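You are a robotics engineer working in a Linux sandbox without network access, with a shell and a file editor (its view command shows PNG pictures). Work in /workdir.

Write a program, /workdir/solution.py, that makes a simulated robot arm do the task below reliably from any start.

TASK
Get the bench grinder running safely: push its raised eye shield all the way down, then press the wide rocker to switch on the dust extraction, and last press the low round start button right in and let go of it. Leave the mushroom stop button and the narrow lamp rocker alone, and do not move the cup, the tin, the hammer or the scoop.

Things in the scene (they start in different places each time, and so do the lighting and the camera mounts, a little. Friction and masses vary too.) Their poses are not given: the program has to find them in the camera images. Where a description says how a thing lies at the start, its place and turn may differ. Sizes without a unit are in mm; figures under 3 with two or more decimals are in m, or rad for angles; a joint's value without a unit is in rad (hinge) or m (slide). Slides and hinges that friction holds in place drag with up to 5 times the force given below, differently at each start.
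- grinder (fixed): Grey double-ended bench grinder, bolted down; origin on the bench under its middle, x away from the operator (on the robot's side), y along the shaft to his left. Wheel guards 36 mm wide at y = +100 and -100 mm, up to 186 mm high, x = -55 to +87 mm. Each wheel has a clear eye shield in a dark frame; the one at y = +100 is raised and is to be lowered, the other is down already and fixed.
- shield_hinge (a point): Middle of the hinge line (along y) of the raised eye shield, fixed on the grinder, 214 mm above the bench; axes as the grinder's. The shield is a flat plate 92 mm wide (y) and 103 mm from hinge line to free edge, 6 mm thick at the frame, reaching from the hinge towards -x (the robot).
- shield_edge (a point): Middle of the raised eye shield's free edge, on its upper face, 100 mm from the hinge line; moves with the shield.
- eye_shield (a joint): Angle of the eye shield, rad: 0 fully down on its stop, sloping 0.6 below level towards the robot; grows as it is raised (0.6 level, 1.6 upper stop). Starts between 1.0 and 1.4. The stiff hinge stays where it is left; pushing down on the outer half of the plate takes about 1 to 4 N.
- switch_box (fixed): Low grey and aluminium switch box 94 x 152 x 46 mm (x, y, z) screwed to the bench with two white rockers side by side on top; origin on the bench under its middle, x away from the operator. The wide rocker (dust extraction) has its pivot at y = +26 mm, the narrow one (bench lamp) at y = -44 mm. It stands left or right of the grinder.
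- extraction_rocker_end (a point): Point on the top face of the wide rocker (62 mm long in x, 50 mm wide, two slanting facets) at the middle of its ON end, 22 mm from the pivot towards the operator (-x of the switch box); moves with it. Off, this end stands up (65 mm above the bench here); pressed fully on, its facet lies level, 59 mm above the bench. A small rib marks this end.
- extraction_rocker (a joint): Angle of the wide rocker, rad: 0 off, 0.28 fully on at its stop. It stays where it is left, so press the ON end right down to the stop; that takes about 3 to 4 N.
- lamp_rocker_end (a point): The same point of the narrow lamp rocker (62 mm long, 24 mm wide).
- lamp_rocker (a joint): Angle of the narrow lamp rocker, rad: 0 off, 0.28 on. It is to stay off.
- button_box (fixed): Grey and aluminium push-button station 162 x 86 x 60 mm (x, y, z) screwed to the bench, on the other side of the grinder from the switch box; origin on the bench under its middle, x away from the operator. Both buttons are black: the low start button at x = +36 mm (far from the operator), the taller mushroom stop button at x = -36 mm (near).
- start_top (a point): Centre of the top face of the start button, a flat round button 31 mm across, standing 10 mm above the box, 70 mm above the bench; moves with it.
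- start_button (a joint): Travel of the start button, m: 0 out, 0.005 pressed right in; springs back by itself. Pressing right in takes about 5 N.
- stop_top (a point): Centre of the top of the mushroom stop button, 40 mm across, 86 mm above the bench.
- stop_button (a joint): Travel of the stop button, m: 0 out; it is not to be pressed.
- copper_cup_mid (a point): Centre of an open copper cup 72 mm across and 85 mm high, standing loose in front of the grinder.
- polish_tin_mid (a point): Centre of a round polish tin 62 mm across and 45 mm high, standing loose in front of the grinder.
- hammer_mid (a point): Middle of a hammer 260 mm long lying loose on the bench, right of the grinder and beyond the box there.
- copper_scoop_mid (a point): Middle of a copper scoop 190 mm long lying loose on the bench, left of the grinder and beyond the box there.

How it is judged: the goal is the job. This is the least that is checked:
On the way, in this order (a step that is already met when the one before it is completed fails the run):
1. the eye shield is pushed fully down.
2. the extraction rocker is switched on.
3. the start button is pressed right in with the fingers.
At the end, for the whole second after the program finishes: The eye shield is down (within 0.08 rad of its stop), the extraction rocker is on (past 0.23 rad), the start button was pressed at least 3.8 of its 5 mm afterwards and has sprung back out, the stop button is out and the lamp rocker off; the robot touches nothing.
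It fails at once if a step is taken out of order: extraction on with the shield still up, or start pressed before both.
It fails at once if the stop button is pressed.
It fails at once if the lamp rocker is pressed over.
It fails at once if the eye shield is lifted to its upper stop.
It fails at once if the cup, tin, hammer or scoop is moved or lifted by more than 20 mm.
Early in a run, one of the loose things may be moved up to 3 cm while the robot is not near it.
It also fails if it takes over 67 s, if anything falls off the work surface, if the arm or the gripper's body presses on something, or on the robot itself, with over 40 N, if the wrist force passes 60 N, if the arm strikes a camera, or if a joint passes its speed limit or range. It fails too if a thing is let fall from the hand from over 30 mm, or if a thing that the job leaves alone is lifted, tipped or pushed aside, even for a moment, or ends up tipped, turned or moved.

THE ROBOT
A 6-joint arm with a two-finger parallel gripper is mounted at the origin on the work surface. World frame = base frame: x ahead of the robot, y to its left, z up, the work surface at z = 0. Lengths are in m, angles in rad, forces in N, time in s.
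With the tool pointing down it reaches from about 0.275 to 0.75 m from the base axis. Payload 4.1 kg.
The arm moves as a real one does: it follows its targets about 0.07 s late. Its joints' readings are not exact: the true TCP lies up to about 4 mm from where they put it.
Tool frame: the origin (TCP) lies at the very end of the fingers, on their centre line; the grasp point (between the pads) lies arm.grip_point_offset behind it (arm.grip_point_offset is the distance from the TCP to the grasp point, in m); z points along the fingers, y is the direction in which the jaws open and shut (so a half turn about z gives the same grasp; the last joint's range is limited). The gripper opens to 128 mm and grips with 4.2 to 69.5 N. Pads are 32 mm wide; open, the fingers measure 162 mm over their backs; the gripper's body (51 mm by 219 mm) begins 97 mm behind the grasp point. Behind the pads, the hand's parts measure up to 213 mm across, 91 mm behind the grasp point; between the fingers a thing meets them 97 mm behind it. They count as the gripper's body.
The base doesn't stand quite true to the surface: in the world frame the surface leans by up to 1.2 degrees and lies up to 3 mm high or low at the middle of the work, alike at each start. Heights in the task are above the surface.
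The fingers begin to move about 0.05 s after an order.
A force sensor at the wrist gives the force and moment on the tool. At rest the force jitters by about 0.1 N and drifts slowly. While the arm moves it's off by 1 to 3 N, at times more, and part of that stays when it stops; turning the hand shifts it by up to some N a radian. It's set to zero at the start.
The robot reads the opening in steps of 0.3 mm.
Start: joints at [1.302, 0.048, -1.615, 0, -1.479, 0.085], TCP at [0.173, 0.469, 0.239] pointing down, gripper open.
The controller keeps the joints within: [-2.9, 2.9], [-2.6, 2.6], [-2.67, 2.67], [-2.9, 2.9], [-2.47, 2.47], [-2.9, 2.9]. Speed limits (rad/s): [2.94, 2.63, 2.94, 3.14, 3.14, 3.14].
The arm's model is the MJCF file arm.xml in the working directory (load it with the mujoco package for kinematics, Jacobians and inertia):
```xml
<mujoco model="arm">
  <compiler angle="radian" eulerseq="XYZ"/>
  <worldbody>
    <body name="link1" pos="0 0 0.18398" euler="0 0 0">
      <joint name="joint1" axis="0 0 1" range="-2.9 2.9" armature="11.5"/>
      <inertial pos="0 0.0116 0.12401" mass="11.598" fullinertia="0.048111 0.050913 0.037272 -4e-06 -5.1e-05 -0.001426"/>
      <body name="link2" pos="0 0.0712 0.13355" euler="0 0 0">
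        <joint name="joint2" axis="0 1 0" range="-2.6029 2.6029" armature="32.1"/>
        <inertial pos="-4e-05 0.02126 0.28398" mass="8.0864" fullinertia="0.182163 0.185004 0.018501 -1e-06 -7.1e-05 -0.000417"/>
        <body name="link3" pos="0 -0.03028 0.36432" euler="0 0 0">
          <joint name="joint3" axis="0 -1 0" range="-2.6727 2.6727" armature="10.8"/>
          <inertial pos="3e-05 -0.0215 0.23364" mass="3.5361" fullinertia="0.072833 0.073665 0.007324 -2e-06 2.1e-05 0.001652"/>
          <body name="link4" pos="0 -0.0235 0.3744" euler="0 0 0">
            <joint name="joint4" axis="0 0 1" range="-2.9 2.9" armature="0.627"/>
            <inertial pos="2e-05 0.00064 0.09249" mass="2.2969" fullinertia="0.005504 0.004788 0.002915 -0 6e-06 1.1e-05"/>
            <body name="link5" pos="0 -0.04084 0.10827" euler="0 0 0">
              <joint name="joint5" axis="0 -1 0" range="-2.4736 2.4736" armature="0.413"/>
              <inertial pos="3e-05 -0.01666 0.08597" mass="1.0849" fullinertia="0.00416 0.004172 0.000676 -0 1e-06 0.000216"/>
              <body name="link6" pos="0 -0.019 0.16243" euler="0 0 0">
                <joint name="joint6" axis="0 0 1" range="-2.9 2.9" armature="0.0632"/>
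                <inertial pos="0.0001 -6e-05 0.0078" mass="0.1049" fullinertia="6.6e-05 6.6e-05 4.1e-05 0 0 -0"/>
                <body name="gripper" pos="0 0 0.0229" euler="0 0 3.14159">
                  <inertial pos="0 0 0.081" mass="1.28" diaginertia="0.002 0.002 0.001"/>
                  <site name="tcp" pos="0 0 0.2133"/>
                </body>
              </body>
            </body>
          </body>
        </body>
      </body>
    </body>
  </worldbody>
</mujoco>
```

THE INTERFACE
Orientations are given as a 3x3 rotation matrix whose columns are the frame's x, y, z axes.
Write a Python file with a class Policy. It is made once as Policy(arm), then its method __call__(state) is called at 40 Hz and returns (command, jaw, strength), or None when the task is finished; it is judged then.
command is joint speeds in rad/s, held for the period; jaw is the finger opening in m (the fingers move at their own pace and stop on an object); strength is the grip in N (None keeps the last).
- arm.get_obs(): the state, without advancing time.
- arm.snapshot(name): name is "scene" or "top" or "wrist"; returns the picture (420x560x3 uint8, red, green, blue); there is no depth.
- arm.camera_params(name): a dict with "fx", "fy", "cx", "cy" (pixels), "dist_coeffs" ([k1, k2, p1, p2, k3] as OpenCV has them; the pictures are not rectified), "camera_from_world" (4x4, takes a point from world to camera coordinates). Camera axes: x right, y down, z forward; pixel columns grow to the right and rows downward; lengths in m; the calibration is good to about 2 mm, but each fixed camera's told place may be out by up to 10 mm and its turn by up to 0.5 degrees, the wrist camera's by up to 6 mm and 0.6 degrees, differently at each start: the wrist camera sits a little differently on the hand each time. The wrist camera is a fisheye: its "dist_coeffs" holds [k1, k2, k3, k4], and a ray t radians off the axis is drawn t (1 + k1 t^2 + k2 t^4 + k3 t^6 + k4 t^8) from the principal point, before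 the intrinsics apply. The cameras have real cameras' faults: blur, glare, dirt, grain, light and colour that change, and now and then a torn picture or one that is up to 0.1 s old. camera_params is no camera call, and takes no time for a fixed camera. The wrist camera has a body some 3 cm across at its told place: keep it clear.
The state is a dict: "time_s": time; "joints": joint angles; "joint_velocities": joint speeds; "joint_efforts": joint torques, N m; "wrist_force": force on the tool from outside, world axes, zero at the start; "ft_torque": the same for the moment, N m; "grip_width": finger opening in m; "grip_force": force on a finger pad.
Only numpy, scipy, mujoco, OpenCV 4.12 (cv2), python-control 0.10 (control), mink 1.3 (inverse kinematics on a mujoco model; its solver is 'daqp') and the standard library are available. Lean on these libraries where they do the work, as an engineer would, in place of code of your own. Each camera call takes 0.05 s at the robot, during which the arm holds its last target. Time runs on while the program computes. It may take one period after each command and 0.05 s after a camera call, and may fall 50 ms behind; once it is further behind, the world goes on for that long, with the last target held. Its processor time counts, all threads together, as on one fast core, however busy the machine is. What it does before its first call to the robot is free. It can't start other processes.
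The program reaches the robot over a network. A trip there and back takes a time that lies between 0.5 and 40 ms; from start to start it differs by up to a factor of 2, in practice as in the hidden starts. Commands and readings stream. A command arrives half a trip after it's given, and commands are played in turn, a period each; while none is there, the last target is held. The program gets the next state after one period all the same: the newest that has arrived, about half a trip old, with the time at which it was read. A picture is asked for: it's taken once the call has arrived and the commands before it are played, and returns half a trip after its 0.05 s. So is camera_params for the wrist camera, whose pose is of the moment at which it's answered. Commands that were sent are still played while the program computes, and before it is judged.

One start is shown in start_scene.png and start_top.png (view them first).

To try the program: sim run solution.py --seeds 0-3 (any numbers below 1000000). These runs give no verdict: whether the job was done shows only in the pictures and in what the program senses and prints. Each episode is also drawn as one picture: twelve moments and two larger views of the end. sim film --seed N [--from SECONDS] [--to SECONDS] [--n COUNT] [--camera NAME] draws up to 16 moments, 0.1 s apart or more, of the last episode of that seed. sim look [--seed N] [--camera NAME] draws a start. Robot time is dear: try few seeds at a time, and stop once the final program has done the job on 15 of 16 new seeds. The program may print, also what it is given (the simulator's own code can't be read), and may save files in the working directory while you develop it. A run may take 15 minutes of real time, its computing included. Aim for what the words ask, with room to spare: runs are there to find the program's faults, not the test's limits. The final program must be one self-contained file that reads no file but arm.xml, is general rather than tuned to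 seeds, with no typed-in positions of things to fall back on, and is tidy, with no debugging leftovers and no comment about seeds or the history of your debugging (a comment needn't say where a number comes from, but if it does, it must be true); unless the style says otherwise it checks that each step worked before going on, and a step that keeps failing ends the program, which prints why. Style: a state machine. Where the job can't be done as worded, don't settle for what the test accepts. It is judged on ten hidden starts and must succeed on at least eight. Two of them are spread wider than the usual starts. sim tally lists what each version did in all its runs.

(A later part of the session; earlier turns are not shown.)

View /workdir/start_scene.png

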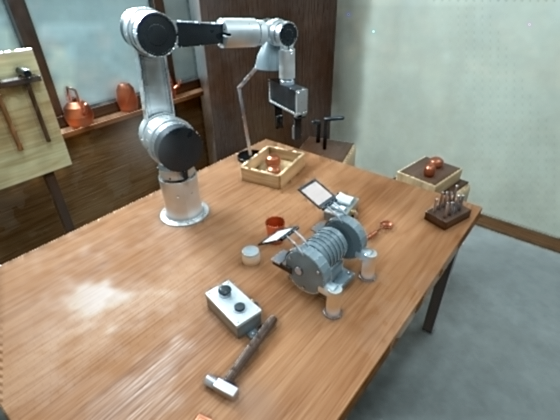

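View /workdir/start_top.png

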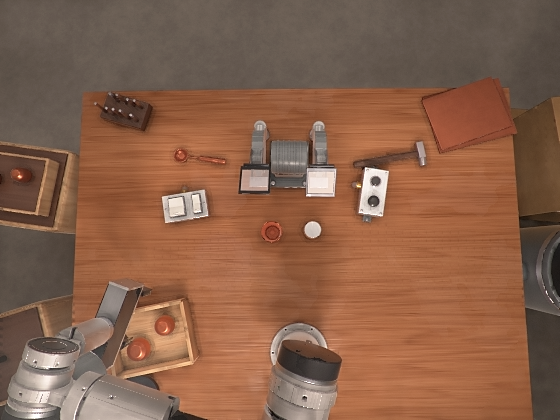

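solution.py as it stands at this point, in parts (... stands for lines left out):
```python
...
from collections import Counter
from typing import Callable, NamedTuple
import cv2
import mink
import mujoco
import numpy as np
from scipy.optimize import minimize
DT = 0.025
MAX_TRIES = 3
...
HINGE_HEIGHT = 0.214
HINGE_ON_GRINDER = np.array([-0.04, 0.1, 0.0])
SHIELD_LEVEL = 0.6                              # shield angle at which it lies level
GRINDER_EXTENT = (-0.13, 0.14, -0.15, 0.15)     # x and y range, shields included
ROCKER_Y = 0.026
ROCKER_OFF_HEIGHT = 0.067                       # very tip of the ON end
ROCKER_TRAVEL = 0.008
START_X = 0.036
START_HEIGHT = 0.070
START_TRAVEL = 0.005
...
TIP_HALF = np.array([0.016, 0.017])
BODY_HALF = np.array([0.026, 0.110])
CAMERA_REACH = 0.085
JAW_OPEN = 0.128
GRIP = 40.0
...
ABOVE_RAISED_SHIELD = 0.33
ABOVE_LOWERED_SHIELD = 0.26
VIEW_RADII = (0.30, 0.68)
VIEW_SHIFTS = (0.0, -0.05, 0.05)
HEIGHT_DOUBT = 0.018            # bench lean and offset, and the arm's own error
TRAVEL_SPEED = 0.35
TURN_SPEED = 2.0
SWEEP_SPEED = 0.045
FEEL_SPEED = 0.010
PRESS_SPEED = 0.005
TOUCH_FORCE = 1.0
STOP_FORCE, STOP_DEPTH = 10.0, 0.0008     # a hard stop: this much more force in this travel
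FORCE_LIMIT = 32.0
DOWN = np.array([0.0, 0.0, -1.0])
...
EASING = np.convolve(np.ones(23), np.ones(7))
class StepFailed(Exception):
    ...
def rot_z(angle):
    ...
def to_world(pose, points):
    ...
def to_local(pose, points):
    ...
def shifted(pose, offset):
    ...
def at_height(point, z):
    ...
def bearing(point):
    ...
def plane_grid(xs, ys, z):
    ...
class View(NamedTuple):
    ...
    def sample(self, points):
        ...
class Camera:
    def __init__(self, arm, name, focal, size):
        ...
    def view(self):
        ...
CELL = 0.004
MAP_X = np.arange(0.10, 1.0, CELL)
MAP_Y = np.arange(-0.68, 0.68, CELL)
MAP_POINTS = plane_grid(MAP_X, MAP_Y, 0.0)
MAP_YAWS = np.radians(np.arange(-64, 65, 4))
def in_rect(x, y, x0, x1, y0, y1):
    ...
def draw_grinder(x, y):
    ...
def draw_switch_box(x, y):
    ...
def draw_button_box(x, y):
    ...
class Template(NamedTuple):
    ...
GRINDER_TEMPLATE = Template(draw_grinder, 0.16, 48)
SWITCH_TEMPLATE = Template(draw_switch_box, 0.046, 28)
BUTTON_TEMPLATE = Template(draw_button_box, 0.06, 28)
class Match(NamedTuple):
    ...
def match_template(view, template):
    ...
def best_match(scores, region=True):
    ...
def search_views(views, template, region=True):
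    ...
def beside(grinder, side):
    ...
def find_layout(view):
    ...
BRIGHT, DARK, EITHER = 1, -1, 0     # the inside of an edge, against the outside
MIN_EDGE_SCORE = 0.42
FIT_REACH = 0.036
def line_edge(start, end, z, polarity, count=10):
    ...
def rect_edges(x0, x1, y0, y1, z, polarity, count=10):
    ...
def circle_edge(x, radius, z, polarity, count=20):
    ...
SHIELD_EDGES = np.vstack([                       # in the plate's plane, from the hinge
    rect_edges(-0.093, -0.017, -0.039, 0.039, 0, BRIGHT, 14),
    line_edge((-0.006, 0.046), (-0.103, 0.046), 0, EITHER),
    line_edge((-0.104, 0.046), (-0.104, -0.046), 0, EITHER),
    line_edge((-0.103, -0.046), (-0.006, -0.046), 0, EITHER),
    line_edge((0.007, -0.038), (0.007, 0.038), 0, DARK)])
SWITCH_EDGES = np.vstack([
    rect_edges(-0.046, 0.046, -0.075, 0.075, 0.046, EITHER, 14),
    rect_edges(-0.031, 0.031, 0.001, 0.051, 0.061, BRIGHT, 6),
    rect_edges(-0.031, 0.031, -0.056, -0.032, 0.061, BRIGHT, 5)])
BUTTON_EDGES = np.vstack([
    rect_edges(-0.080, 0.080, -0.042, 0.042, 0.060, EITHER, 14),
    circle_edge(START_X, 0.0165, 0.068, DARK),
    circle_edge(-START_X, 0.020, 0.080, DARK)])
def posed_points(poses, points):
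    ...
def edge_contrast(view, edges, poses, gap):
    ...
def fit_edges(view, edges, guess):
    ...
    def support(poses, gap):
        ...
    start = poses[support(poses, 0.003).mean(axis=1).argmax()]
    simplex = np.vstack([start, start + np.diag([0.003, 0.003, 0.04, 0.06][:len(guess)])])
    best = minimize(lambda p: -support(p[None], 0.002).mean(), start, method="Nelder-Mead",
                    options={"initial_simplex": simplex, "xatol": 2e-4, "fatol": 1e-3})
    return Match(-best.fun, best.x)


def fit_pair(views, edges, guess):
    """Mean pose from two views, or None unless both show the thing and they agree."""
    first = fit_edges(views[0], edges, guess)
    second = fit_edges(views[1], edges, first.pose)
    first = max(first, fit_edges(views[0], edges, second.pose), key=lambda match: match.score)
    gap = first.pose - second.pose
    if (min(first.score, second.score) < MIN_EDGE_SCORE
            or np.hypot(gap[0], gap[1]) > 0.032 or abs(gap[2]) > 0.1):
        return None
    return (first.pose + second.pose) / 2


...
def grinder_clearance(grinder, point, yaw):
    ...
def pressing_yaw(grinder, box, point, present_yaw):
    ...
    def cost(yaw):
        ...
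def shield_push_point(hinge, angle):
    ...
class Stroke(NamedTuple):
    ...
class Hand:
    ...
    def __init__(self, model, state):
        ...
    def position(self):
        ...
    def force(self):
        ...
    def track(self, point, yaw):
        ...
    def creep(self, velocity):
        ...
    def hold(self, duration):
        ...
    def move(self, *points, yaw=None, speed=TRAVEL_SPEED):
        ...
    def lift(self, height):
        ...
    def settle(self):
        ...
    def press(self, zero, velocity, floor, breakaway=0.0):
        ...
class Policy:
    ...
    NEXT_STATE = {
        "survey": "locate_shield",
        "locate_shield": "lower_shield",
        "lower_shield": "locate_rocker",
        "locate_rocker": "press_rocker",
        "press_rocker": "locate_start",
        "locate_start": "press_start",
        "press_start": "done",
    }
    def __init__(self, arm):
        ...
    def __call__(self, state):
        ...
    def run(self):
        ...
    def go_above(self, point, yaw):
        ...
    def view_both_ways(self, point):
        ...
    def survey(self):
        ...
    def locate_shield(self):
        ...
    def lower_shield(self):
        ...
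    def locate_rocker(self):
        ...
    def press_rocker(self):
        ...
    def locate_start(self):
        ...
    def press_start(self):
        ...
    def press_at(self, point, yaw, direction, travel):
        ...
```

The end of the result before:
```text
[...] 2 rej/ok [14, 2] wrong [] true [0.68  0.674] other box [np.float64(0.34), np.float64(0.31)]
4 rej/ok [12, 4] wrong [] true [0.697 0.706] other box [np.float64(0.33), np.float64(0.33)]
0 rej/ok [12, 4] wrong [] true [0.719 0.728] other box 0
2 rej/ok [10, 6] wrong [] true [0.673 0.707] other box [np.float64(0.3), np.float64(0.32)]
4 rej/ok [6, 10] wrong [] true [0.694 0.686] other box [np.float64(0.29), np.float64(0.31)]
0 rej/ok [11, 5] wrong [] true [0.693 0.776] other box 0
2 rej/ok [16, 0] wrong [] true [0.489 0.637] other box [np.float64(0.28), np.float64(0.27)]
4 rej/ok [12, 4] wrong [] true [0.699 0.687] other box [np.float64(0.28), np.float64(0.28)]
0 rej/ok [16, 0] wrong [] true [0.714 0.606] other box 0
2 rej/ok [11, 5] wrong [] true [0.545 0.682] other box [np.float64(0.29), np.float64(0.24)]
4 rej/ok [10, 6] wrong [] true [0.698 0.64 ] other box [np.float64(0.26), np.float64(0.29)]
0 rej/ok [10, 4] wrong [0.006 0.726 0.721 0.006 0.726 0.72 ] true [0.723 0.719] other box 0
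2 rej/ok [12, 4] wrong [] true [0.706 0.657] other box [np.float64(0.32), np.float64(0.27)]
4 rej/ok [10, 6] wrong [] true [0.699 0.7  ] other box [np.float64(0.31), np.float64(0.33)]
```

```bash
cd /workdir; sed -n '1,66p;/^# -* planning/,$p' solution.py; grep -n -A12 'def fit_pair' solution.py; sim tally
```

```bash
cd /workdir; cat solution.py > exp.py; cat >> exp.py <<'E'
_P=Policy
class Policy(_P):
    def survey(s):
        yield from super().survey(); s.button_box=s.button_box+[.08,-.09,.3]
    def press_rocker(s):
        yield from super().press_rocker()
        if not s.failures['press_rocker']: raise StepFailed('injected')
E
sim run exp.py --seeds 34
```

```text
"""Start a bench grinder safely: eye shield down, extraction on, start pressed.

The top camera gives rough places. Each target is then fitted in two wrist
pictures taken half a turn of the hand apart, so that the camera's mounting
error cancels in their mean. All pushing is done with the shut fingers pointing
down, and ends on force. Poses on the bench are (x, y, yaw); units are m, rad,
N and s.
"""
from collections import Counter
from typing import Callable, NamedTuple

import cv2
import mink
import mujoco
import numpy as np
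from scipy.optimize import minimize

DT = 0.025
MAX_TRIES = 3

# Sizes of the things.
HINGE_HEIGHT = 0.214
HINGE_ON_GRINDER = np.array([-0.04, 0.1, 0.0])
SHIELD_LEVEL = 0.6                              # shield angle at which it lies level
GRINDER_EXTENT = (-0.13, 0.14, -0.15, 0.15)     # x and y range, shields included
ROCKER_Y = 0.026
ROCKER_OFF_HEIGHT = 0.067                       # very tip of the ON end
ROCKER_TRAVEL = 0.008
START_X = 0.036
START_HEIGHT = 0.070
START_TRAVEL = 0.005

# The hand: half sizes along the tool's x and y.
TIP_HALF = np.array([0.016, 0.017])
BODY_HALF = np.array([0.026, 0.110])
CAMERA_REACH = 0.085
JAW_OPEN = 0.128
GRIP = 40.0

# Motion and touch.
ABOVE_RAISED_SHIELD = 0.33
ABOVE_LOWERED_SHIELD = 0.26
VIEW_RADII = (0.30, 0.68)
VIEW_SHIFTS = (0.0, -0.05, 0.05)
HEIGHT_DOUBT = 0.018            # bench lean and offset, and the arm's own error
TRAVEL_SPEED = 0.35
TURN_SPEED = 2.0
SWEEP_SPEED = 0.045
FEEL_SPEED = 0.010
PRESS_SPEED = 0.005
TOUCH_FORCE = 1.0
STOP_FORCE, STOP_DEPTH = 10.0, 0.0008     # a hard stop: this much more force in this travel
FORCE_LIMIT = 32.0
DOWN = np.array([0.0, 0.0, -1.0])
# Speeding up over one period of the arm's sway keeps it from ringing.
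EASING = np.convolve(np.ones(23), np.ones(7))


class StepFailed(Exception):
    """A state did not reach its goal; the message says why."""


# ---------------------------------------------------------------- geometry

def rot_z(angle):
    c, s = np.cos(angle), np.sin(angle)
# ---------------------------------------------------------------- planning

def grinder_clearance(grinder, point, yaw):
    """Gap, seen from above, between the grinder and the hand with its camera."""
    span = np.linspace(-1, 1, 15)
    body = plane_grid(BODY_HALF[0] * span, BODY_HALF[1] * span, 0.0).reshape(-1, 3)
    hand = np.vstack([body, [CAMERA_REACH, 0.0, 0.0], [CAMERA_REACH, 0.035, 0.0]])
    x, y, _ = to_local(grinder, to_world([point[0], point[1], yaw], hand)).T
    x0, x1, y0, y1 = GRINDER_EXTENT
    return np.hypot(x - np.clip(x, x0, x1), y - np.clip(y, y0, y1)).min()


def pressing_yaw(grinder, box, point, present_yaw):
    """Hand yaw clear of the grinder; where possible square to the box, and a short turn."""
    def cost(yaw):
        crowding = max(0.0, 0.04 - grinder_clearance(grinder, point, yaw))
        return 500 * crowding + 3 * abs(np.sin(2 * (yaw - box[2]))) + abs(yaw - present_yaw)

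    yaws = box[2] + np.radians(np.arange(-270, 271, 15))
    yaw = min(yaws[abs(yaws - bearing(point)) < 2.5], key=cost)
    if grinder_clearance(grinder, point, yaw) < 0.003:
        raise StepFailed("there is no room for the hand beside the grinder")
    return yaw


def shield_push_point(hinge, angle):
    """TCP at which the fingertips bear on the outer part of the pane at this angle.

    Above level the pane meets the tips' near edge, which swings with it and so
    keeps off the frame's lip. Below level it meets their far edge, which slides
    outwards for more leverage.
    """
    radius, pane_half_thickness = 0.080, 0.001
    slope = angle - SHIELD_LEVEL
    out = radius * np.cos(max(slope, 0.0)) - TIP_HALF[0] + np.interp(-slope, [0.08, 0.35], [0, 0.012])
    bearing_edge = out + TIP_HALF[0] * np.sign(slope)
    rise = bearing_edge * np.tan(slope) + pane_half_thickness / np.cos(slope)
    return to_world(hinge, [-out, 0.0, HINGE_HEIGHT + rise])


# ------------------------------------------------------------------ motion

class Stroke(NamedTuple):
    """Fingertip heights in a press: first touch, hard stop, and contact lost again."""
    touch: float
    bottom: float
    release: float


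class Hand:
    """Motions of the down-pointing hand, as generators of joint speeds."""

    def __init__(self, model, state):
        self.state = state
        self.jaw = JAW_OPEN
        self.commanded = mink.Configuration(model, np.array(state["joints"]))
        self.sensed = mink.Configuration(model)
        self.task = mink.FrameTask("tcp", "site", position_cost=1.0, orientation_cost=0.3)
        speeds = {f"joint{i + 1}": v for i, v in enumerate([1.6, 1.6, 2.0, 2.0, 2.0, 2.5])}
        self.limits = [mink.ConfigurationLimit(model), mink.VelocityLimit(model, speeds)]
        tcp = self.commanded.get_transform_frame_to_world("tcp", "site")
        self.target = tcp.translation()
        self.yaw = bearing(tcp.rotation().as_matrix()[:, 0])

    def position(self):
        self.sensed.update(np.array(self.state["joints"]))
        return self.sensed.get_transform_frame_to_world("tcp", "site").translation()

    def force(self):
        return self.state["wrist_force"][2]

    def track(self, point, yaw):
        """Joint speeds that take the commanded pose to this one in a period."""
        self.target, self.yaw = point, yaw
        rotation = mink.SO3.from_matrix(rot_z(yaw) @ np.diag([1.0, -1.0, -1.0]))
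        self.task.set_target(mink.SE3.from_rotation_and_translation(rotation, point))
        speeds = mink.solve_ik(self.commanded, [self.task], DT, "daqp",
                               damping=1e-4, limits=self.limits)
        self.commanded.integrate_inplace(speeds, DT)
        return speeds

    def creep(self, velocity):
        return self.track(self.target + velocity * DT, self.yaw)

    def hold(self, duration):
        """Stand still; returns the mean upward force."""
        forces = []
        for _ in range(round(duration / DT)):
            yield self.creep(0.0)
            forces.append(self.force())
        return np.mean(forces)

    def move(self, *points, yaw=None, speed=TRAVEL_SPEED):
        """Go through the points with eased speed; gives up if something is in the way."""
        path = np.vstack([self.target, *points])
        lengths = np.r_[0.0, np.cumsum(np.linalg.norm(np.diff(path, axis=0), axis=1) + 1e-9)]
        first_yaw = self.yaw
        turn = 0.0 if yaw is None else yaw - first_yaw
        cruise = max(lengths[-1] / speed, abs(turn) / TURN_SPEED)
        profile = np.convolve(np.ones(int(cruise / DT) + 1), EASING)
        least_force = self.force()
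        for share in np.cumsum(profile) / profile.sum():
            point = np.array([np.interp(share * lengths[-1], lengths, axis) for axis in path.T])
            yield self.track(point, first_yaw + share * turn)
            least_force = min(least_force, self.force())
            if self.force() - least_force > FORCE_LIMIT:
                raise StepFailed(f"the hand was blocked at {self.position().round(3)}")

    def lift(self, height):
        if self.target[2] < height - 1e-3:
            yield from self.move(at_height(self.target, height))

    def settle(self):
        """Wait until arm and fingers have arrived."""
        yield from self.hold(0.2)
        for _ in range(round(2.5 / DT)):
            if (np.linalg.norm(self.position() - self.target) < 0.005
                    and abs(self.state["grip_width"] - self.jaw) < 0.004):
                return
            yield self.creep(0.0)
        raise StepFailed(f"the arm or the fingers did not arrive at {self.target.round(3)}")

    def press(self, zero, velocity, floor, breakaway=0.0):
        """Feel downwards, push what is met at the velocity to a hard stop, and ease off.

        A stop is a steep rise of force with depth. Friction rises as steeply before
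        it breaks away, so the first `breakaway` of travel does not count.
        """
        depths, forces, touch = [], [], None
        while True:
            height, force = self.position()[2], self.force() - zero
            depths.append(max([-height, *depths[-1:]]))
            forces.append(force)
            if touch is None and len(forces) > 3 and min(forces[-3:]) > TOUCH_FORCE:
                touch = -depths[-3]
            if touch is not None:
                rise = force - np.interp(depths[-1] - STOP_DEPTH, depths, forces)
                if force > FORCE_LIMIT or (rise > STOP_FORCE and touch - height >= breakaway):
                    break
            if self.target[2] < floor:
                raise StepFailed(f"met no stop down to a height of {floor:.3f} m")
            yield self.creep(velocity if force > TOUCH_FORCE else FEEL_SPEED * DOWN)
        yield from self.hold(0.3)
        bottom = self.position()[2]
        while self.force() - zero > TOUCH_FORCE and self.target[2] < bottom + 0.012:
            yield self.creep(-FEEL_SPEED * DOWN)
        return Stroke(touch, bottom, self.position()[2])


# ----------------------------------------------------------- state machine

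class Policy:
    """Each state is a method that yields joint speeds; one that fails is tried again."""

    NEXT_STATE = {
        "survey": "locate_shield",
        "locate_shield": "lower_shield",
        "lower_shield": "locate_rocker",
        "locate_rocker": "press_rocker",
        "press_rocker": "locate_start",
        "locate_start": "press_start",
        "press_start": "done",
    }

    def __init__(self, arm):
        model = mujoco.MjModel.from_xml_path("arm.xml")
        cv2.setNumThreads(1)
        self.top = Camera(arm, "top", 600, (900, 680))
        self.wrist = Camera(arm, "wrist", 260, (900, 900))
        self.hand = Hand(model, arm.get_obs())
        self.safe_height = ABOVE_RAISED_SHIELD
        self.grinder = self.shield = self.switch_box = self.button_box = None
        self.switch_side = None
        self.rocker_top = -np.inf
        self.state, self.failures = "survey", Counter()
        self.commands = self.run()

    def __call__(self, state):
        self.hand.state = state
        speeds = next(self.commands, None)
        return None if speeds is None else (speeds, self.hand.jaw, GRIP)

    def run(self):
        while self.state != "done":
            try:
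                yield from getattr(self, self.state)()
                self.state = self.NEXT_STATE[self.state]
            except StepFailed as reason:
                print(f"{self.state} failed: {reason}")
                self.failures[self.state] += 1
                if self.failures[self.state] == MAX_TRIES:
                    print(f"Giving up: {self.state} failed {MAX_TRIES} times.")
                    break
        yield from self.hand.lift(self.safe_height)
        yield from self.hand.hold(0.2)

    def go_above(self, point, yaw):
        yield from self.hand.lift(self.safe_height)
        yield from self.hand.move(at_height(point, self.safe_height), yaw=yaw)
        yield from self.hand.settle()

    def view_both_ways(self, point):
        """Two wrist views from above the point, half a turn of the hand apart.

        Later tries look from a little aside, to get past glare or dirt on the lens.
        """
        radius = np.hypot(point[0], point[1])
        aside = VIEW_SHIFTS[self.failures[self.state]]
        point = point * np.clip(radius + aside, *VIEW_RADII) / radius
        first = np.copysign(np.pi / 2, self.hand.yaw - bearing(point))
        yield from self.hand.lift(self.safe_height)
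        self.hand.jaw = JAW_OPEN
        views = []
        for turn in (first, -first):
            yield from self.go_above(point, bearing(point) + turn)
            views.append(self.wrist.view())
        return views

    def survey(self):
        yield from self.hand.hold(0.1)
        *matches, self.switch_side = find_layout(self.top.view())
        if matches[0].score < 0.5:
            raise StepFailed("the top camera does not show the grinder")
        self.grinder, self.switch_box, self.button_box = (match.pose for match in matches)

    def locate_shield(self):
        hinge = shifted(self.grinder, HINGE_ON_GRINDER)
        views = yield from self.view_both_ways(to_world(hinge, [-0.04, 0.0, 0.0]))
        self.shield = fit_pair(views, SHIELD_EDGES, np.r_[hinge, 1.2])
        if self.shield is None:
            self.grinder = search_views(views, GRINDER_TEMPLATE)
            raise StepFailed("the raised shield was not recognised")
        self.grinder = shifted(self.shield, -HINGE_ON_GRINDER)

    def lower_shield(self):
        hand = self.hand
        arc = [shield_push_point(self.shield, angle)
               for angle in np.linspace(self.shield[3] + 0.18, 0.24, 20)]
        stop_height = shield_push_point(self.shield, 0.0)[2]
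        hand.jaw = 0.0
        yield from self.go_above(arc[0], self.shield[2])
        zero = yield from hand.hold(0.2)
        yield from hand.move(arc[0])
        yield from hand.move(*arc[1:], speed=SWEEP_SPEED)
        stroke = yield from hand.press(zero, FEEL_SPEED * DOWN, stop_height - 1.5 * HEIGHT_DOUBT)
        excess = stroke.release - stop_height
        if excess > HEIGHT_DOUBT:
            raise StepFailed(f"the shield stayed {1000 * excess:.0f} mm above its stop")
        print(f"Shield down on its stop, {1000 * excess:+.1f} mm from the expected height.")
        self.safe_height = ABOVE_LOWERED_SHIELD

    def locate_rocker(self):
        views = yield from self.view_both_ways(to_world(self.switch_box, [0.0, 0.0, 0.0]))
        self.switch_box = fit_pair(views, SWITCH_EDGES, self.switch_box)
        if self.switch_box is None:
            region = beside(self.grinder, self.switch_side)
            self.switch_box = search_views(views, SWITCH_TEMPLATE, region)
            raise StepFailed("the switch box was not recognised")

    def press_rocker(self):
        box = self.switch_box
        yaw = pressing_yaw(self.grinder, box, to_world(box, [-0.026, ROCKER_Y, 0.0]), self.hand.yaw)
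        # The tips keep short of the pivot, or the rising OFF end would meet them.
        tip_reach = TIP_HALF @ np.abs([np.cos(yaw - box[2]), np.sin(yaw - box[2])])
        point = to_world(box, [-tip_reach - 0.010, ROCKER_Y, ROCKER_OFF_HEIGHT])
        # The pivot lies below the face, so the end swings outwards as it goes down.
        direction = rot_z(box[2]) @ [-0.45, 0.0, -1.0]
        stroke = yield from self.press_at(point, yaw, direction, ROCKER_TRAVEL)
        self.rocker_top = max(self.rocker_top, stroke.touch)
        travel = self.rocker_top - stroke.release
        if travel < 0.7 * ROCKER_TRAVEL:
            raise StepFailed(f"the rocker's end stayed down only {1000 * travel:.1f} mm")
        print(f"Extraction on: the rocker's end met its stop and stayed {1000 * travel:.1f} mm down.")

    def locate_start(self):
        views = yield from self.view_both_ways(to_world(self.button_box, [0.0, 0.0, 0.0]))
        self.button_box = fit_pair(views, BUTTON_EDGES, self.button_box)
        if self.button_box is None:
            region = beside(self.grinder, -self.switch_side)
            self.button_box = search_views(views, BUTTON_TEMPLATE, region)
            raise StepFailed("the button box was not recognised")

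    def press_start(self):
        point = to_world(self.button_box, [START_X, 0.0, START_HEIGHT])
        yaw = pressing_yaw(self.grinder, self.button_box, point, self.hand.yaw)
        stroke = yield from self.press_at(point, yaw, DOWN, START_TRAVEL)
        travel, rebound = stroke.touch - stroke.bottom, stroke.release - stroke.bottom
        felt = f"felt going in {1000 * travel:.1f} mm and coming out {1000 * rebound:.1f} mm"
        if travel < 0.7 * START_TRAVEL or rebound < 0.6 * START_TRAVEL:
            raise StepFailed(f"the start button was only {felt}")
        print(f"Start pressed to its stop and let go: {felt}.")

    def press_at(self, point, yaw, direction, travel):
        hand = self.hand
        hand.jaw = 0.0
        yield from self.go_above(point, yaw)
        yield from hand.move(point - HEIGHT_DOUBT * DOWN)
        yield from hand.settle()
        zero = yield from hand.hold(0.3)
        floor = point[2] - travel - HEIGHT_DOUBT - 0.004
        return (yield from hand.press(zero, PRESS_SPEED * direction, floor, breakaway=0.0025))
311:def fit_pair(views, edges, guess):
312-    """Mean pose from two views, or None unless both show the thing and they agree."""
313-    first = fit_edges(views[0], edges, guess)
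314-    second = fit_edges(views[1], edges, first.pose)
315-    first = max(first, fit_edges(views[0], edges, second.pose), key=lambda match: match.score)
316-    gap = first.pose - second.pose
317-    if (min(first.score, second.score) < MIN_EDGE_SCORE
318-            or np.hypot(gap[0], gap[1]) > 0.032 or abs(gap[2]) > 0.1):
319-        return None
320-    return (first.pose + second.pose) / 2
321-
322-
323-# ---------------------------------------------------------------- planning
version 1, probe0.py: 2 runs, on seeds 0-1; peak wrist force 0 N, highest fall 0 mm, largest shift of a thing to be left alone 0 mm
version 2, probe1.py: 4 runs, on seeds 0,2,9,11; peak wrist force 3 N, highest fall 0 mm, largest shift of a thing to be left alone 0 mm
version 3, dev.py: 2 runs, on seeds 0,2; peak wrist force 26 N, highest fall 0 mm, largest shift of a thing to be left alone 0 mm
version 4, dev.py: 3 runs, on seeds 0,2,18; peak wrist force 32 N, highest fall 0 mm, largest shift of a thing to be left alone 0 mm
version 5, exp.py: 1 runs, on seeds 18; peak wrist force 37 N, highest fall 0 mm, largest shift of a thing to be left alone 0 mm
version 6, dev.py: 4 runs, on seeds 12,24,51,58; peak wrist force 29 N, highest fall 0 mm, largest shift of a thing to be left alone 0 mm
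The program as it stands hasn't run.
```

```text
seed 34: ran (57.55 s, 0.72 s of it while the program computed)
  peaks (forces smoothed over 0.04 s; joint_speed as a share of its limit): {'wrist_N': 34.15, 'joint_speed': 0.67}
  printed:
    Shield down on its stop, -4.4 mm from the expected height.
    Extraction on: the rocker's end met its stop and stayed 7.1 mm down.
    press_rocker failed: injected
    Extraction on: the rocker's end met its stop and stayed 7.2 mm down.
    locate_start failed: the button box was not recognised
    Start pressed to its stop and let go: felt going in 4.9 mm and coming out 5.3 mm.
seed 34 drawn, picture: /workdir/pics/film_17_34.png
1 run
```

```bash
cd /workdir; python - <<'E'
s=open('solution.py').read()
def rep(a,b):
    global s
    assert s.count(a)==1,a; s=s.replace(a,b)
rep("    out = radius * np.cos(max(slope, 0.0)) - TIP_HALF[0] + np.interp(-slope, [0.08, 0.35], [0, 0.012])\n","    slide = np.interp(-slope, [0.08, 0.35], [0.0, 0.012])\n    out = radius * np.cos(max(slope, 0.0)) - TIP_HALF[0] + slide\n")
rep("the rocker's end met its stop and stayed","the ON end met its stop and stayed")
open('solution.py','w').write(s)
E
sim run solution.py --seeds 1000-1007 | tee o1.txt
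```

```text
seed 1000: ran (45.57 s, 0.53 s of it while the program computed)
  peaks (forces smoothed over 0.04 s; joint_speed as a share of its limit): {'wrist_N': 21.69, 'joint_speed': 0.63}
  printed:
    Shield down on its stop, -3.0 mm from the expected height.
    Extraction on: the ON end met its stop and stayed 8.1 mm down.
    Start pressed to its stop and let go: felt going in 5.2 mm and coming out 4.9 mm.
seed 1001: ran (44.73 s, 0.53 s of it while the program computed)
  peaks (forces smoothed over 0.04 s; joint_speed as a share of its limit): {'wrist_N': 35.94, 'joint_speed': 0.63}
  printed:
    Shield down on its stop, -2.0 mm from the expected height.
    Extraction on: the ON end met its stop and stayed 6.9 mm down.
    Start pressed to its stop and let go: felt going in 5.3 mm and coming out 4.8 mm.
seed 1002: ran (45.27 s, 0.56 s of it while the program computed)
  peaks (forces smoothed over 0.04 s; joint_speed as a share of its limit): {'wrist_N': 21.87, 'joint_speed': 0.66}
  printed:
    Shield down on its stop, -2.0 mm from the expected height.
    Extraction on: the ON end met its stop and stayed 8.0 mm down.
    Start pressed to its stop and let go: felt going in 5.1 mm and coming out 5.4 mm.
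seed 1003: ran (46.05 s, 0.59 s of it while the program computed)
  peaks (forces smoothed over 0.04 s; joint_speed as a share of its limit): {'wrist_N': 30.34, 'joint_speed': 0.63}
  printed:
    Shield down on its stop, -2.8 mm from the expected height.
    Extraction on: the ON end met its stop and stayed 7.0 mm down.
    Start pressed to its stop and let go: felt going in 5.2 mm and coming out 5.4 mm.
seed 1004: ran (44.92 s, 0.58 s of it while the program computed)
  peaks (forces smoothed over 0.04 s; joint_speed as a share of its limit): {'wrist_N': 31.67, 'joint_speed': 0.74}
  printed:
    Shield down on its stop, -1.3 mm from the expected height.
    Extraction on: the ON end met its stop and stayed 6.9 mm down.
    Start pressed to its stop and let go: felt going in 5.2 mm and coming out 5.4 mm.
seed 1005: ran (45.4 s, 0.49 s of it while the program computed)
  peaks (forces smoothed over 0.04 s; joint_speed as a share of its limit): {'wrist_N': 33.63, 'joint_speed': 0.67}
  printed:
    Shield down on its stop, -3.3 mm from the expected height.
    Extraction on: the ON end met its stop and stayed 7.0 mm down.
    Start pressed to its stop and let go: felt going in 5.2 mm and coming out 5.3 mm.
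seed 1006: ran (45.28 s, 0.53 s of it while the program computed)
  peaks (forces smoothed over 0.04 s; joint_speed as a share of its limit): {'wrist_N': 34.42, 'joint_speed': 0.63}
  printed:
    Shield down on its stop, -3.1 mm from the expected height.
    Extraction on: the ON end met its stop and stayed 7.0 mm down.
    Start pressed to its stop and let go: felt going in 5.2 mm and coming out 5.1 mm.
seed 1007: ran (45.01 s, 0.5 s of it while the program computed)
  peaks (forces smoothed over 0.04 s; joint_speed as a share of its limit): {'wrist_N': 21.17, 'joint_speed': 0.63}
  printed:
    Shield down on its stop, -4.4 mm from the expected height.
    Extraction on: the ON end met its stop and stayed 8.1 mm down.
    Start pressed to its stop and let go: felt going in 5.1 mm and coming out 5.5 mm.
seed 1000 drawn, picture: /workdir/pics/film_25_1000.png
seed 1001 drawn, picture: /workdir/pics/film_25_1001.png
seed 1002 drawn, picture: /workdir/pics/film_25_1002.png
seed 1003 drawn, picture: /workdir/pics/film_25_1003.png
seed 1004 drawn, picture: /workdir/pics/film_25_1004.png
seed 1005 drawn, picture: /workdir/pics/film_25_1005.png
seed 1006 drawn, picture: /workdir/pics/film_25_1006.png
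seed 1007 drawn, picture: /workdir/pics/film_25_1007.png
8 run
```

```bash
cd /workdir; sim tally | tail -3; if ls pics/film_*_1008.png 2>/dev/null; then cat o2.txt; else sim run solution.py --seeds 1008-1015 | tee o2.txt | grep -v 'drawn\|printed'; fi; sim tally | tail -3; python -c "
import cv2,glob,numpy as np
im=[cv2.imread(glob.glob(f'pics/film_*_{s}.png')[0]) for s in range(1000,1016)]
T=[cv2.resize(i[770:1010,730:1100],None,fx=1.35,fy=1.35,interpolation=cv2.INTER_CUBIC) for i in im]
cv2.imwrite('m.png',np.vstack([np.hstack(T[i:i+4]) for i in range(0,16,4)]))"; cp $(sim film --seed 1001 --from 10 --to 45 --n 16 --camera wrist | grep -o '/workdir/[^ ]*png') m0.png
```

View /workdir/m.png

View /workdir/m0.png

```text
version 6, dev.py: 4 runs, on seeds 12,24,51,58; peak wrist force 29 N, highest fall 0 mm, largest shift of a thing to be left alone 0 mm
version 7, exp.py: 1 runs, on seeds 34; peak wrist force 34 N, highest fall 0 mm, largest shift of a thing to be left alone 0 mm
version 8, solution.py as it stands: 8 runs, on seeds 1000-1007; peak wrist force 36 N, highest fall 0 mm, largest shift of a thing to be left alone 0 mm
seed 1008: ran (44.73 s, 0.57 s of it while the program computed)
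  peaks (forces smoothed over 0.04 s; joint_speed as a share of its limit): {'wrist_N': 19.86, 'joint_speed': 0.71}
    Shield down on its stop, -2.7 mm from the expected height.
    Extraction on: the ON end met its stop and stayed 8.1 mm down.
    Start pressed to its stop and let go: felt going in 5.3 mm and coming out 5.0 mm.
seed 1009: ran (45.03 s, 0.57 s of it while the program computed)
  peaks (forces smoothed over 0.04 s; joint_speed as a share of its limit): {'wrist_N': 28.1, 'joint_speed': 0.78}
    Shield down on its stop, -4.0 mm from the expected height.
    Extraction on: the ON end met its stop and stayed 7.0 mm down.
    Start pressed to its stop and let go: felt going in 5.2 mm and coming out 5.1 mm.
seed 1010: ran (45.27 s, 0.45 s of it while the program computed)
  peaks (forces smoothed over 0.04 s; joint_speed as a share of its limit): {'wrist_N': 22.8, 'joint_speed': 0.63}
    Shield down on its stop, -2.0 mm from the expected height.
    Extraction on: the ON end met its stop and stayed 6.9 mm down.
    Start pressed to its stop and let go: felt going in 5.2 mm and coming out 5.0 mm.
seed 1011: ran (45.37 s, 0.56 s of it while the program computed)
  peaks (forces smoothed over 0.04 s; joint_speed as a share of its limit): {'wrist_N': 31.43, 'joint_speed': 0.63}
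    Shield down on its stop, -2.3 mm from the expected height.
    Extraction on: the ON end met its stop and stayed 8.1 mm down.
    Start pressed to its stop and let go: felt going in 4.9 mm and coming out 5.2 mm.
seed 1012: ran (45.29 s, 0.54 s of it while the program computed)
  peaks (forces smoothed over 0.04 s; joint_speed as a share of its limit): {'wrist_N': 21.9, 'joint_speed': 0.66}
    Shield down on its stop, -3.6 mm from the expected height.
    Extraction on: the ON end met its stop and stayed 8.2 mm down.
    Start pressed to its stop and let go: felt going in 5.2 mm and coming out 5.5 mm.
seed 1013: ran (44.98 s, 0.53 s of it while the program computed)
  peaks (forces smoothed over 0.04 s; joint_speed as a share of its limit): {'wrist_N': 27.71, 'joint_speed': 0.63}
    Shield down on its stop, -2.5 mm from the expected height.
    Extraction on: the ON end met its stop and stayed 7.0 mm down.
    Start pressed to its stop and let go: felt going in 5.3 mm and coming out 5.5 mm.
seed 1014: ran (44.7 s, 0.49 s of it while the program computed)
  peaks (forces smoothed over 0.04 s; joint_speed as a share of its limit): {'wrist_N': 22.39, 'joint_speed': 0.79}
    Shield down on its stop, -2.5 mm from the expected height.
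    Extraction on: the ON end met its stop and stayed 6.7 mm down.
    Start pressed to its stop and let go: felt going in 5.2 mm and coming out 4.7 mm.
seed 1015: ran (45.61 s, 0.55 s of it while the program computed)
  peaks (forces smoothed over 0.04 s; joint_speed as a share of its limit): {'wrist_N': 21.38, 'joint_speed': 0.63}
    Shield down on its stop, -3.7 mm from the expected height.
    Extraction on: the ON end met its stop and stayed 8.2 mm down.
    Start pressed to its stop and let go: felt going in 5.4 mm and coming out 5.3 mm.
8 run
version 6, dev.py: 4 runs, on seeds 12,24,51,58; peak wrist force 29 N, highest fall 0 mm, largest shift of a thing to be left alone 0 mm
version 7, exp.py: 1 runs, on seeds 34; peak wrist force 34 N, highest fall 0 mm, largest shift of a thing to be left alone 0 mm
version 8, solution.py as it stands: 16 runs, on seeds 1000-1015; peak wrist force 36 N, highest fall 0 mm, largest shift of a thing to be left alone 0 mm
```

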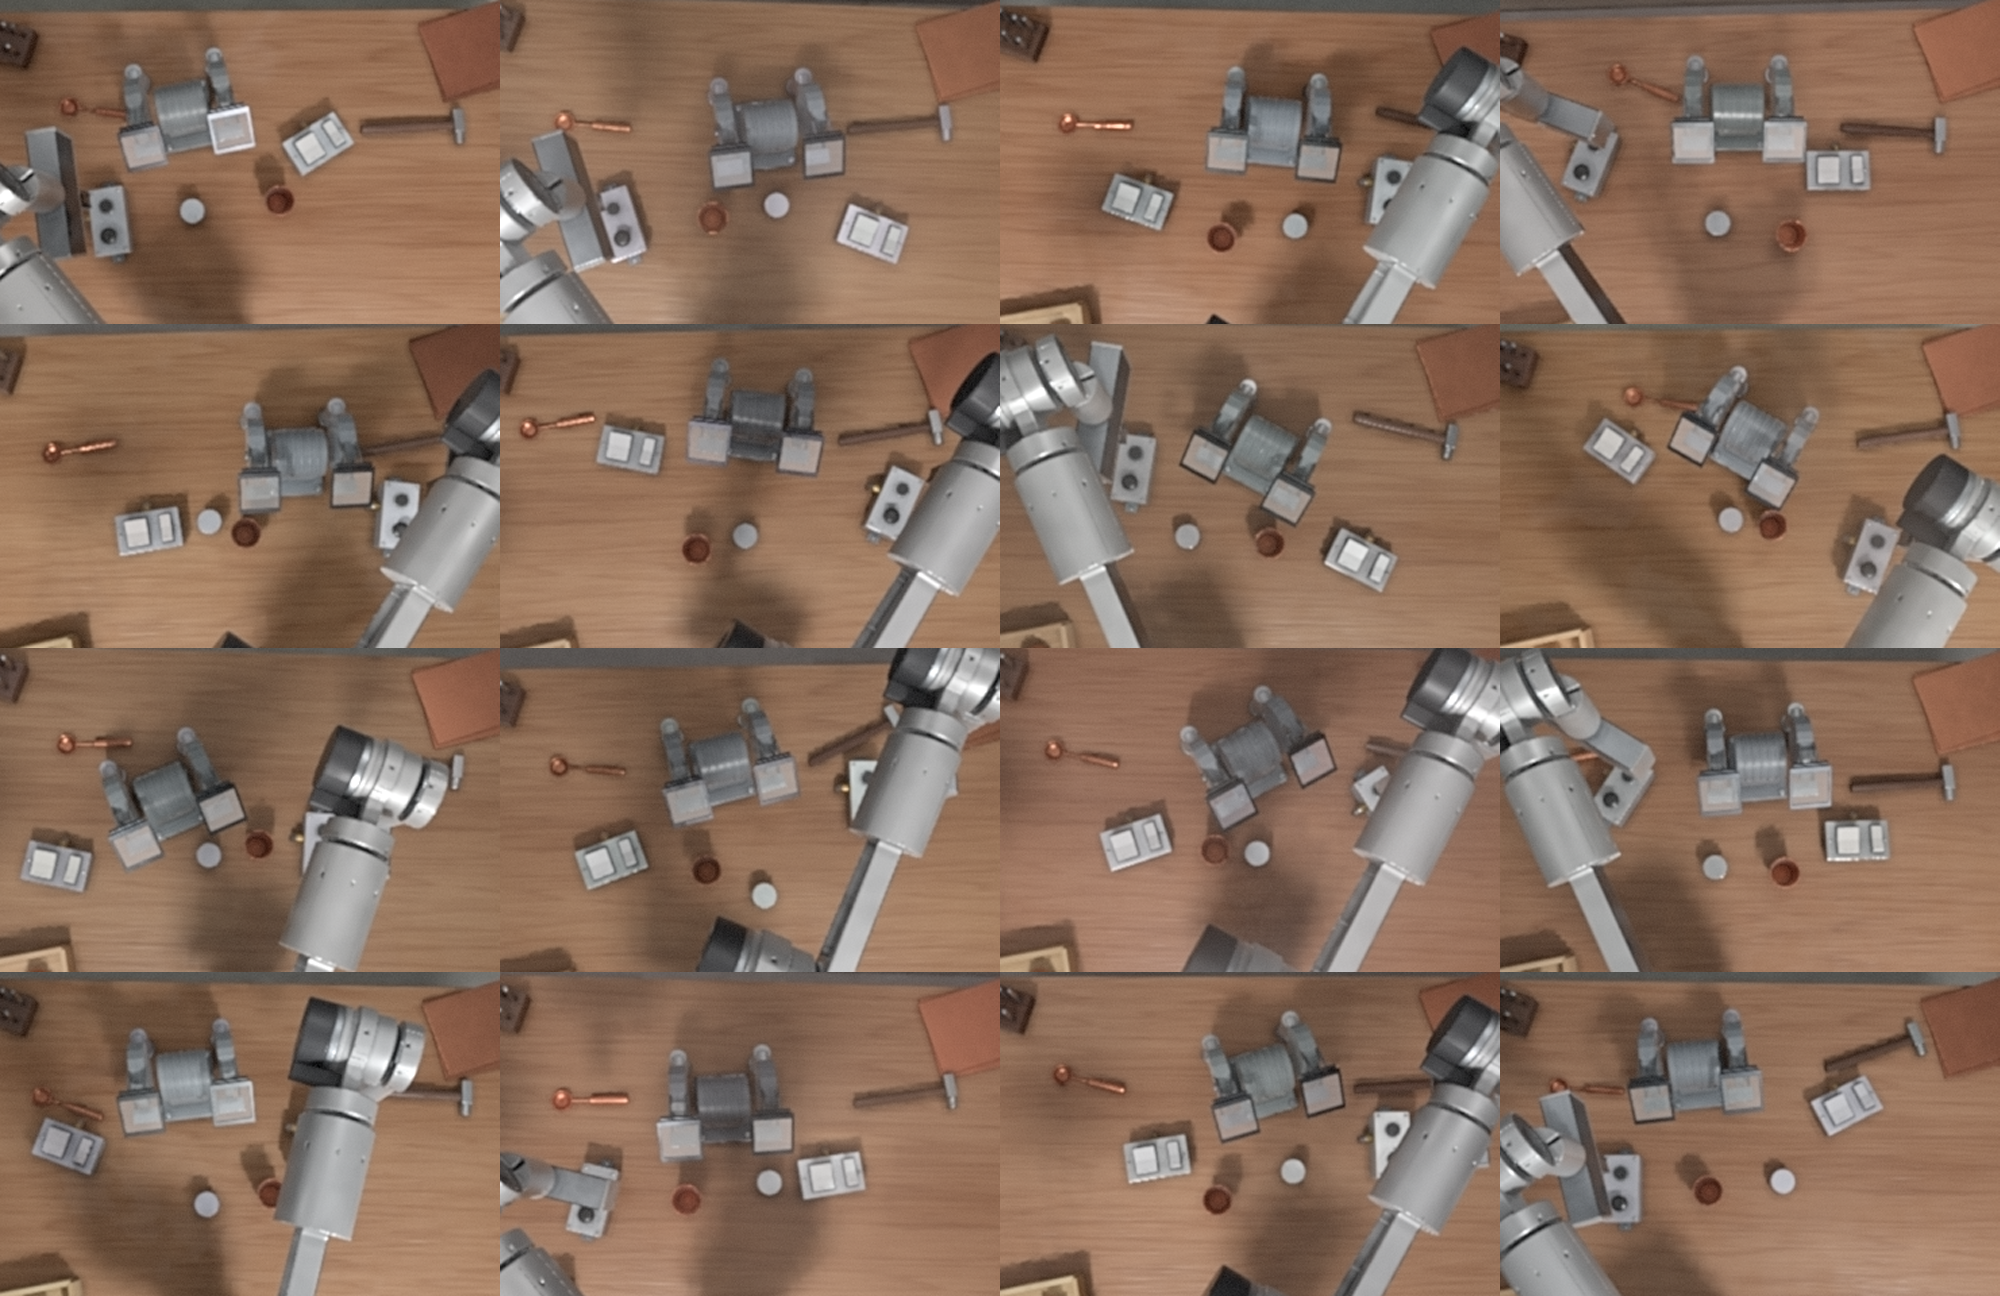

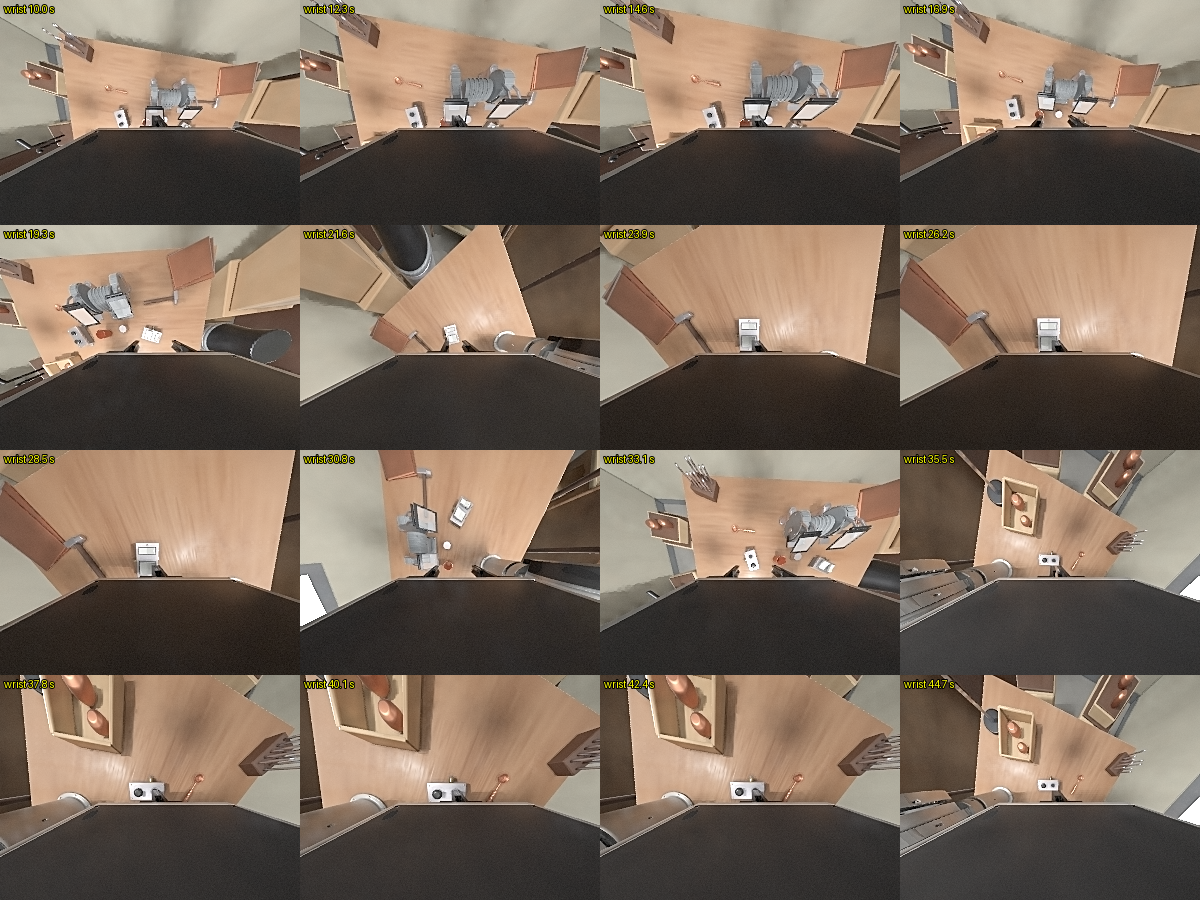

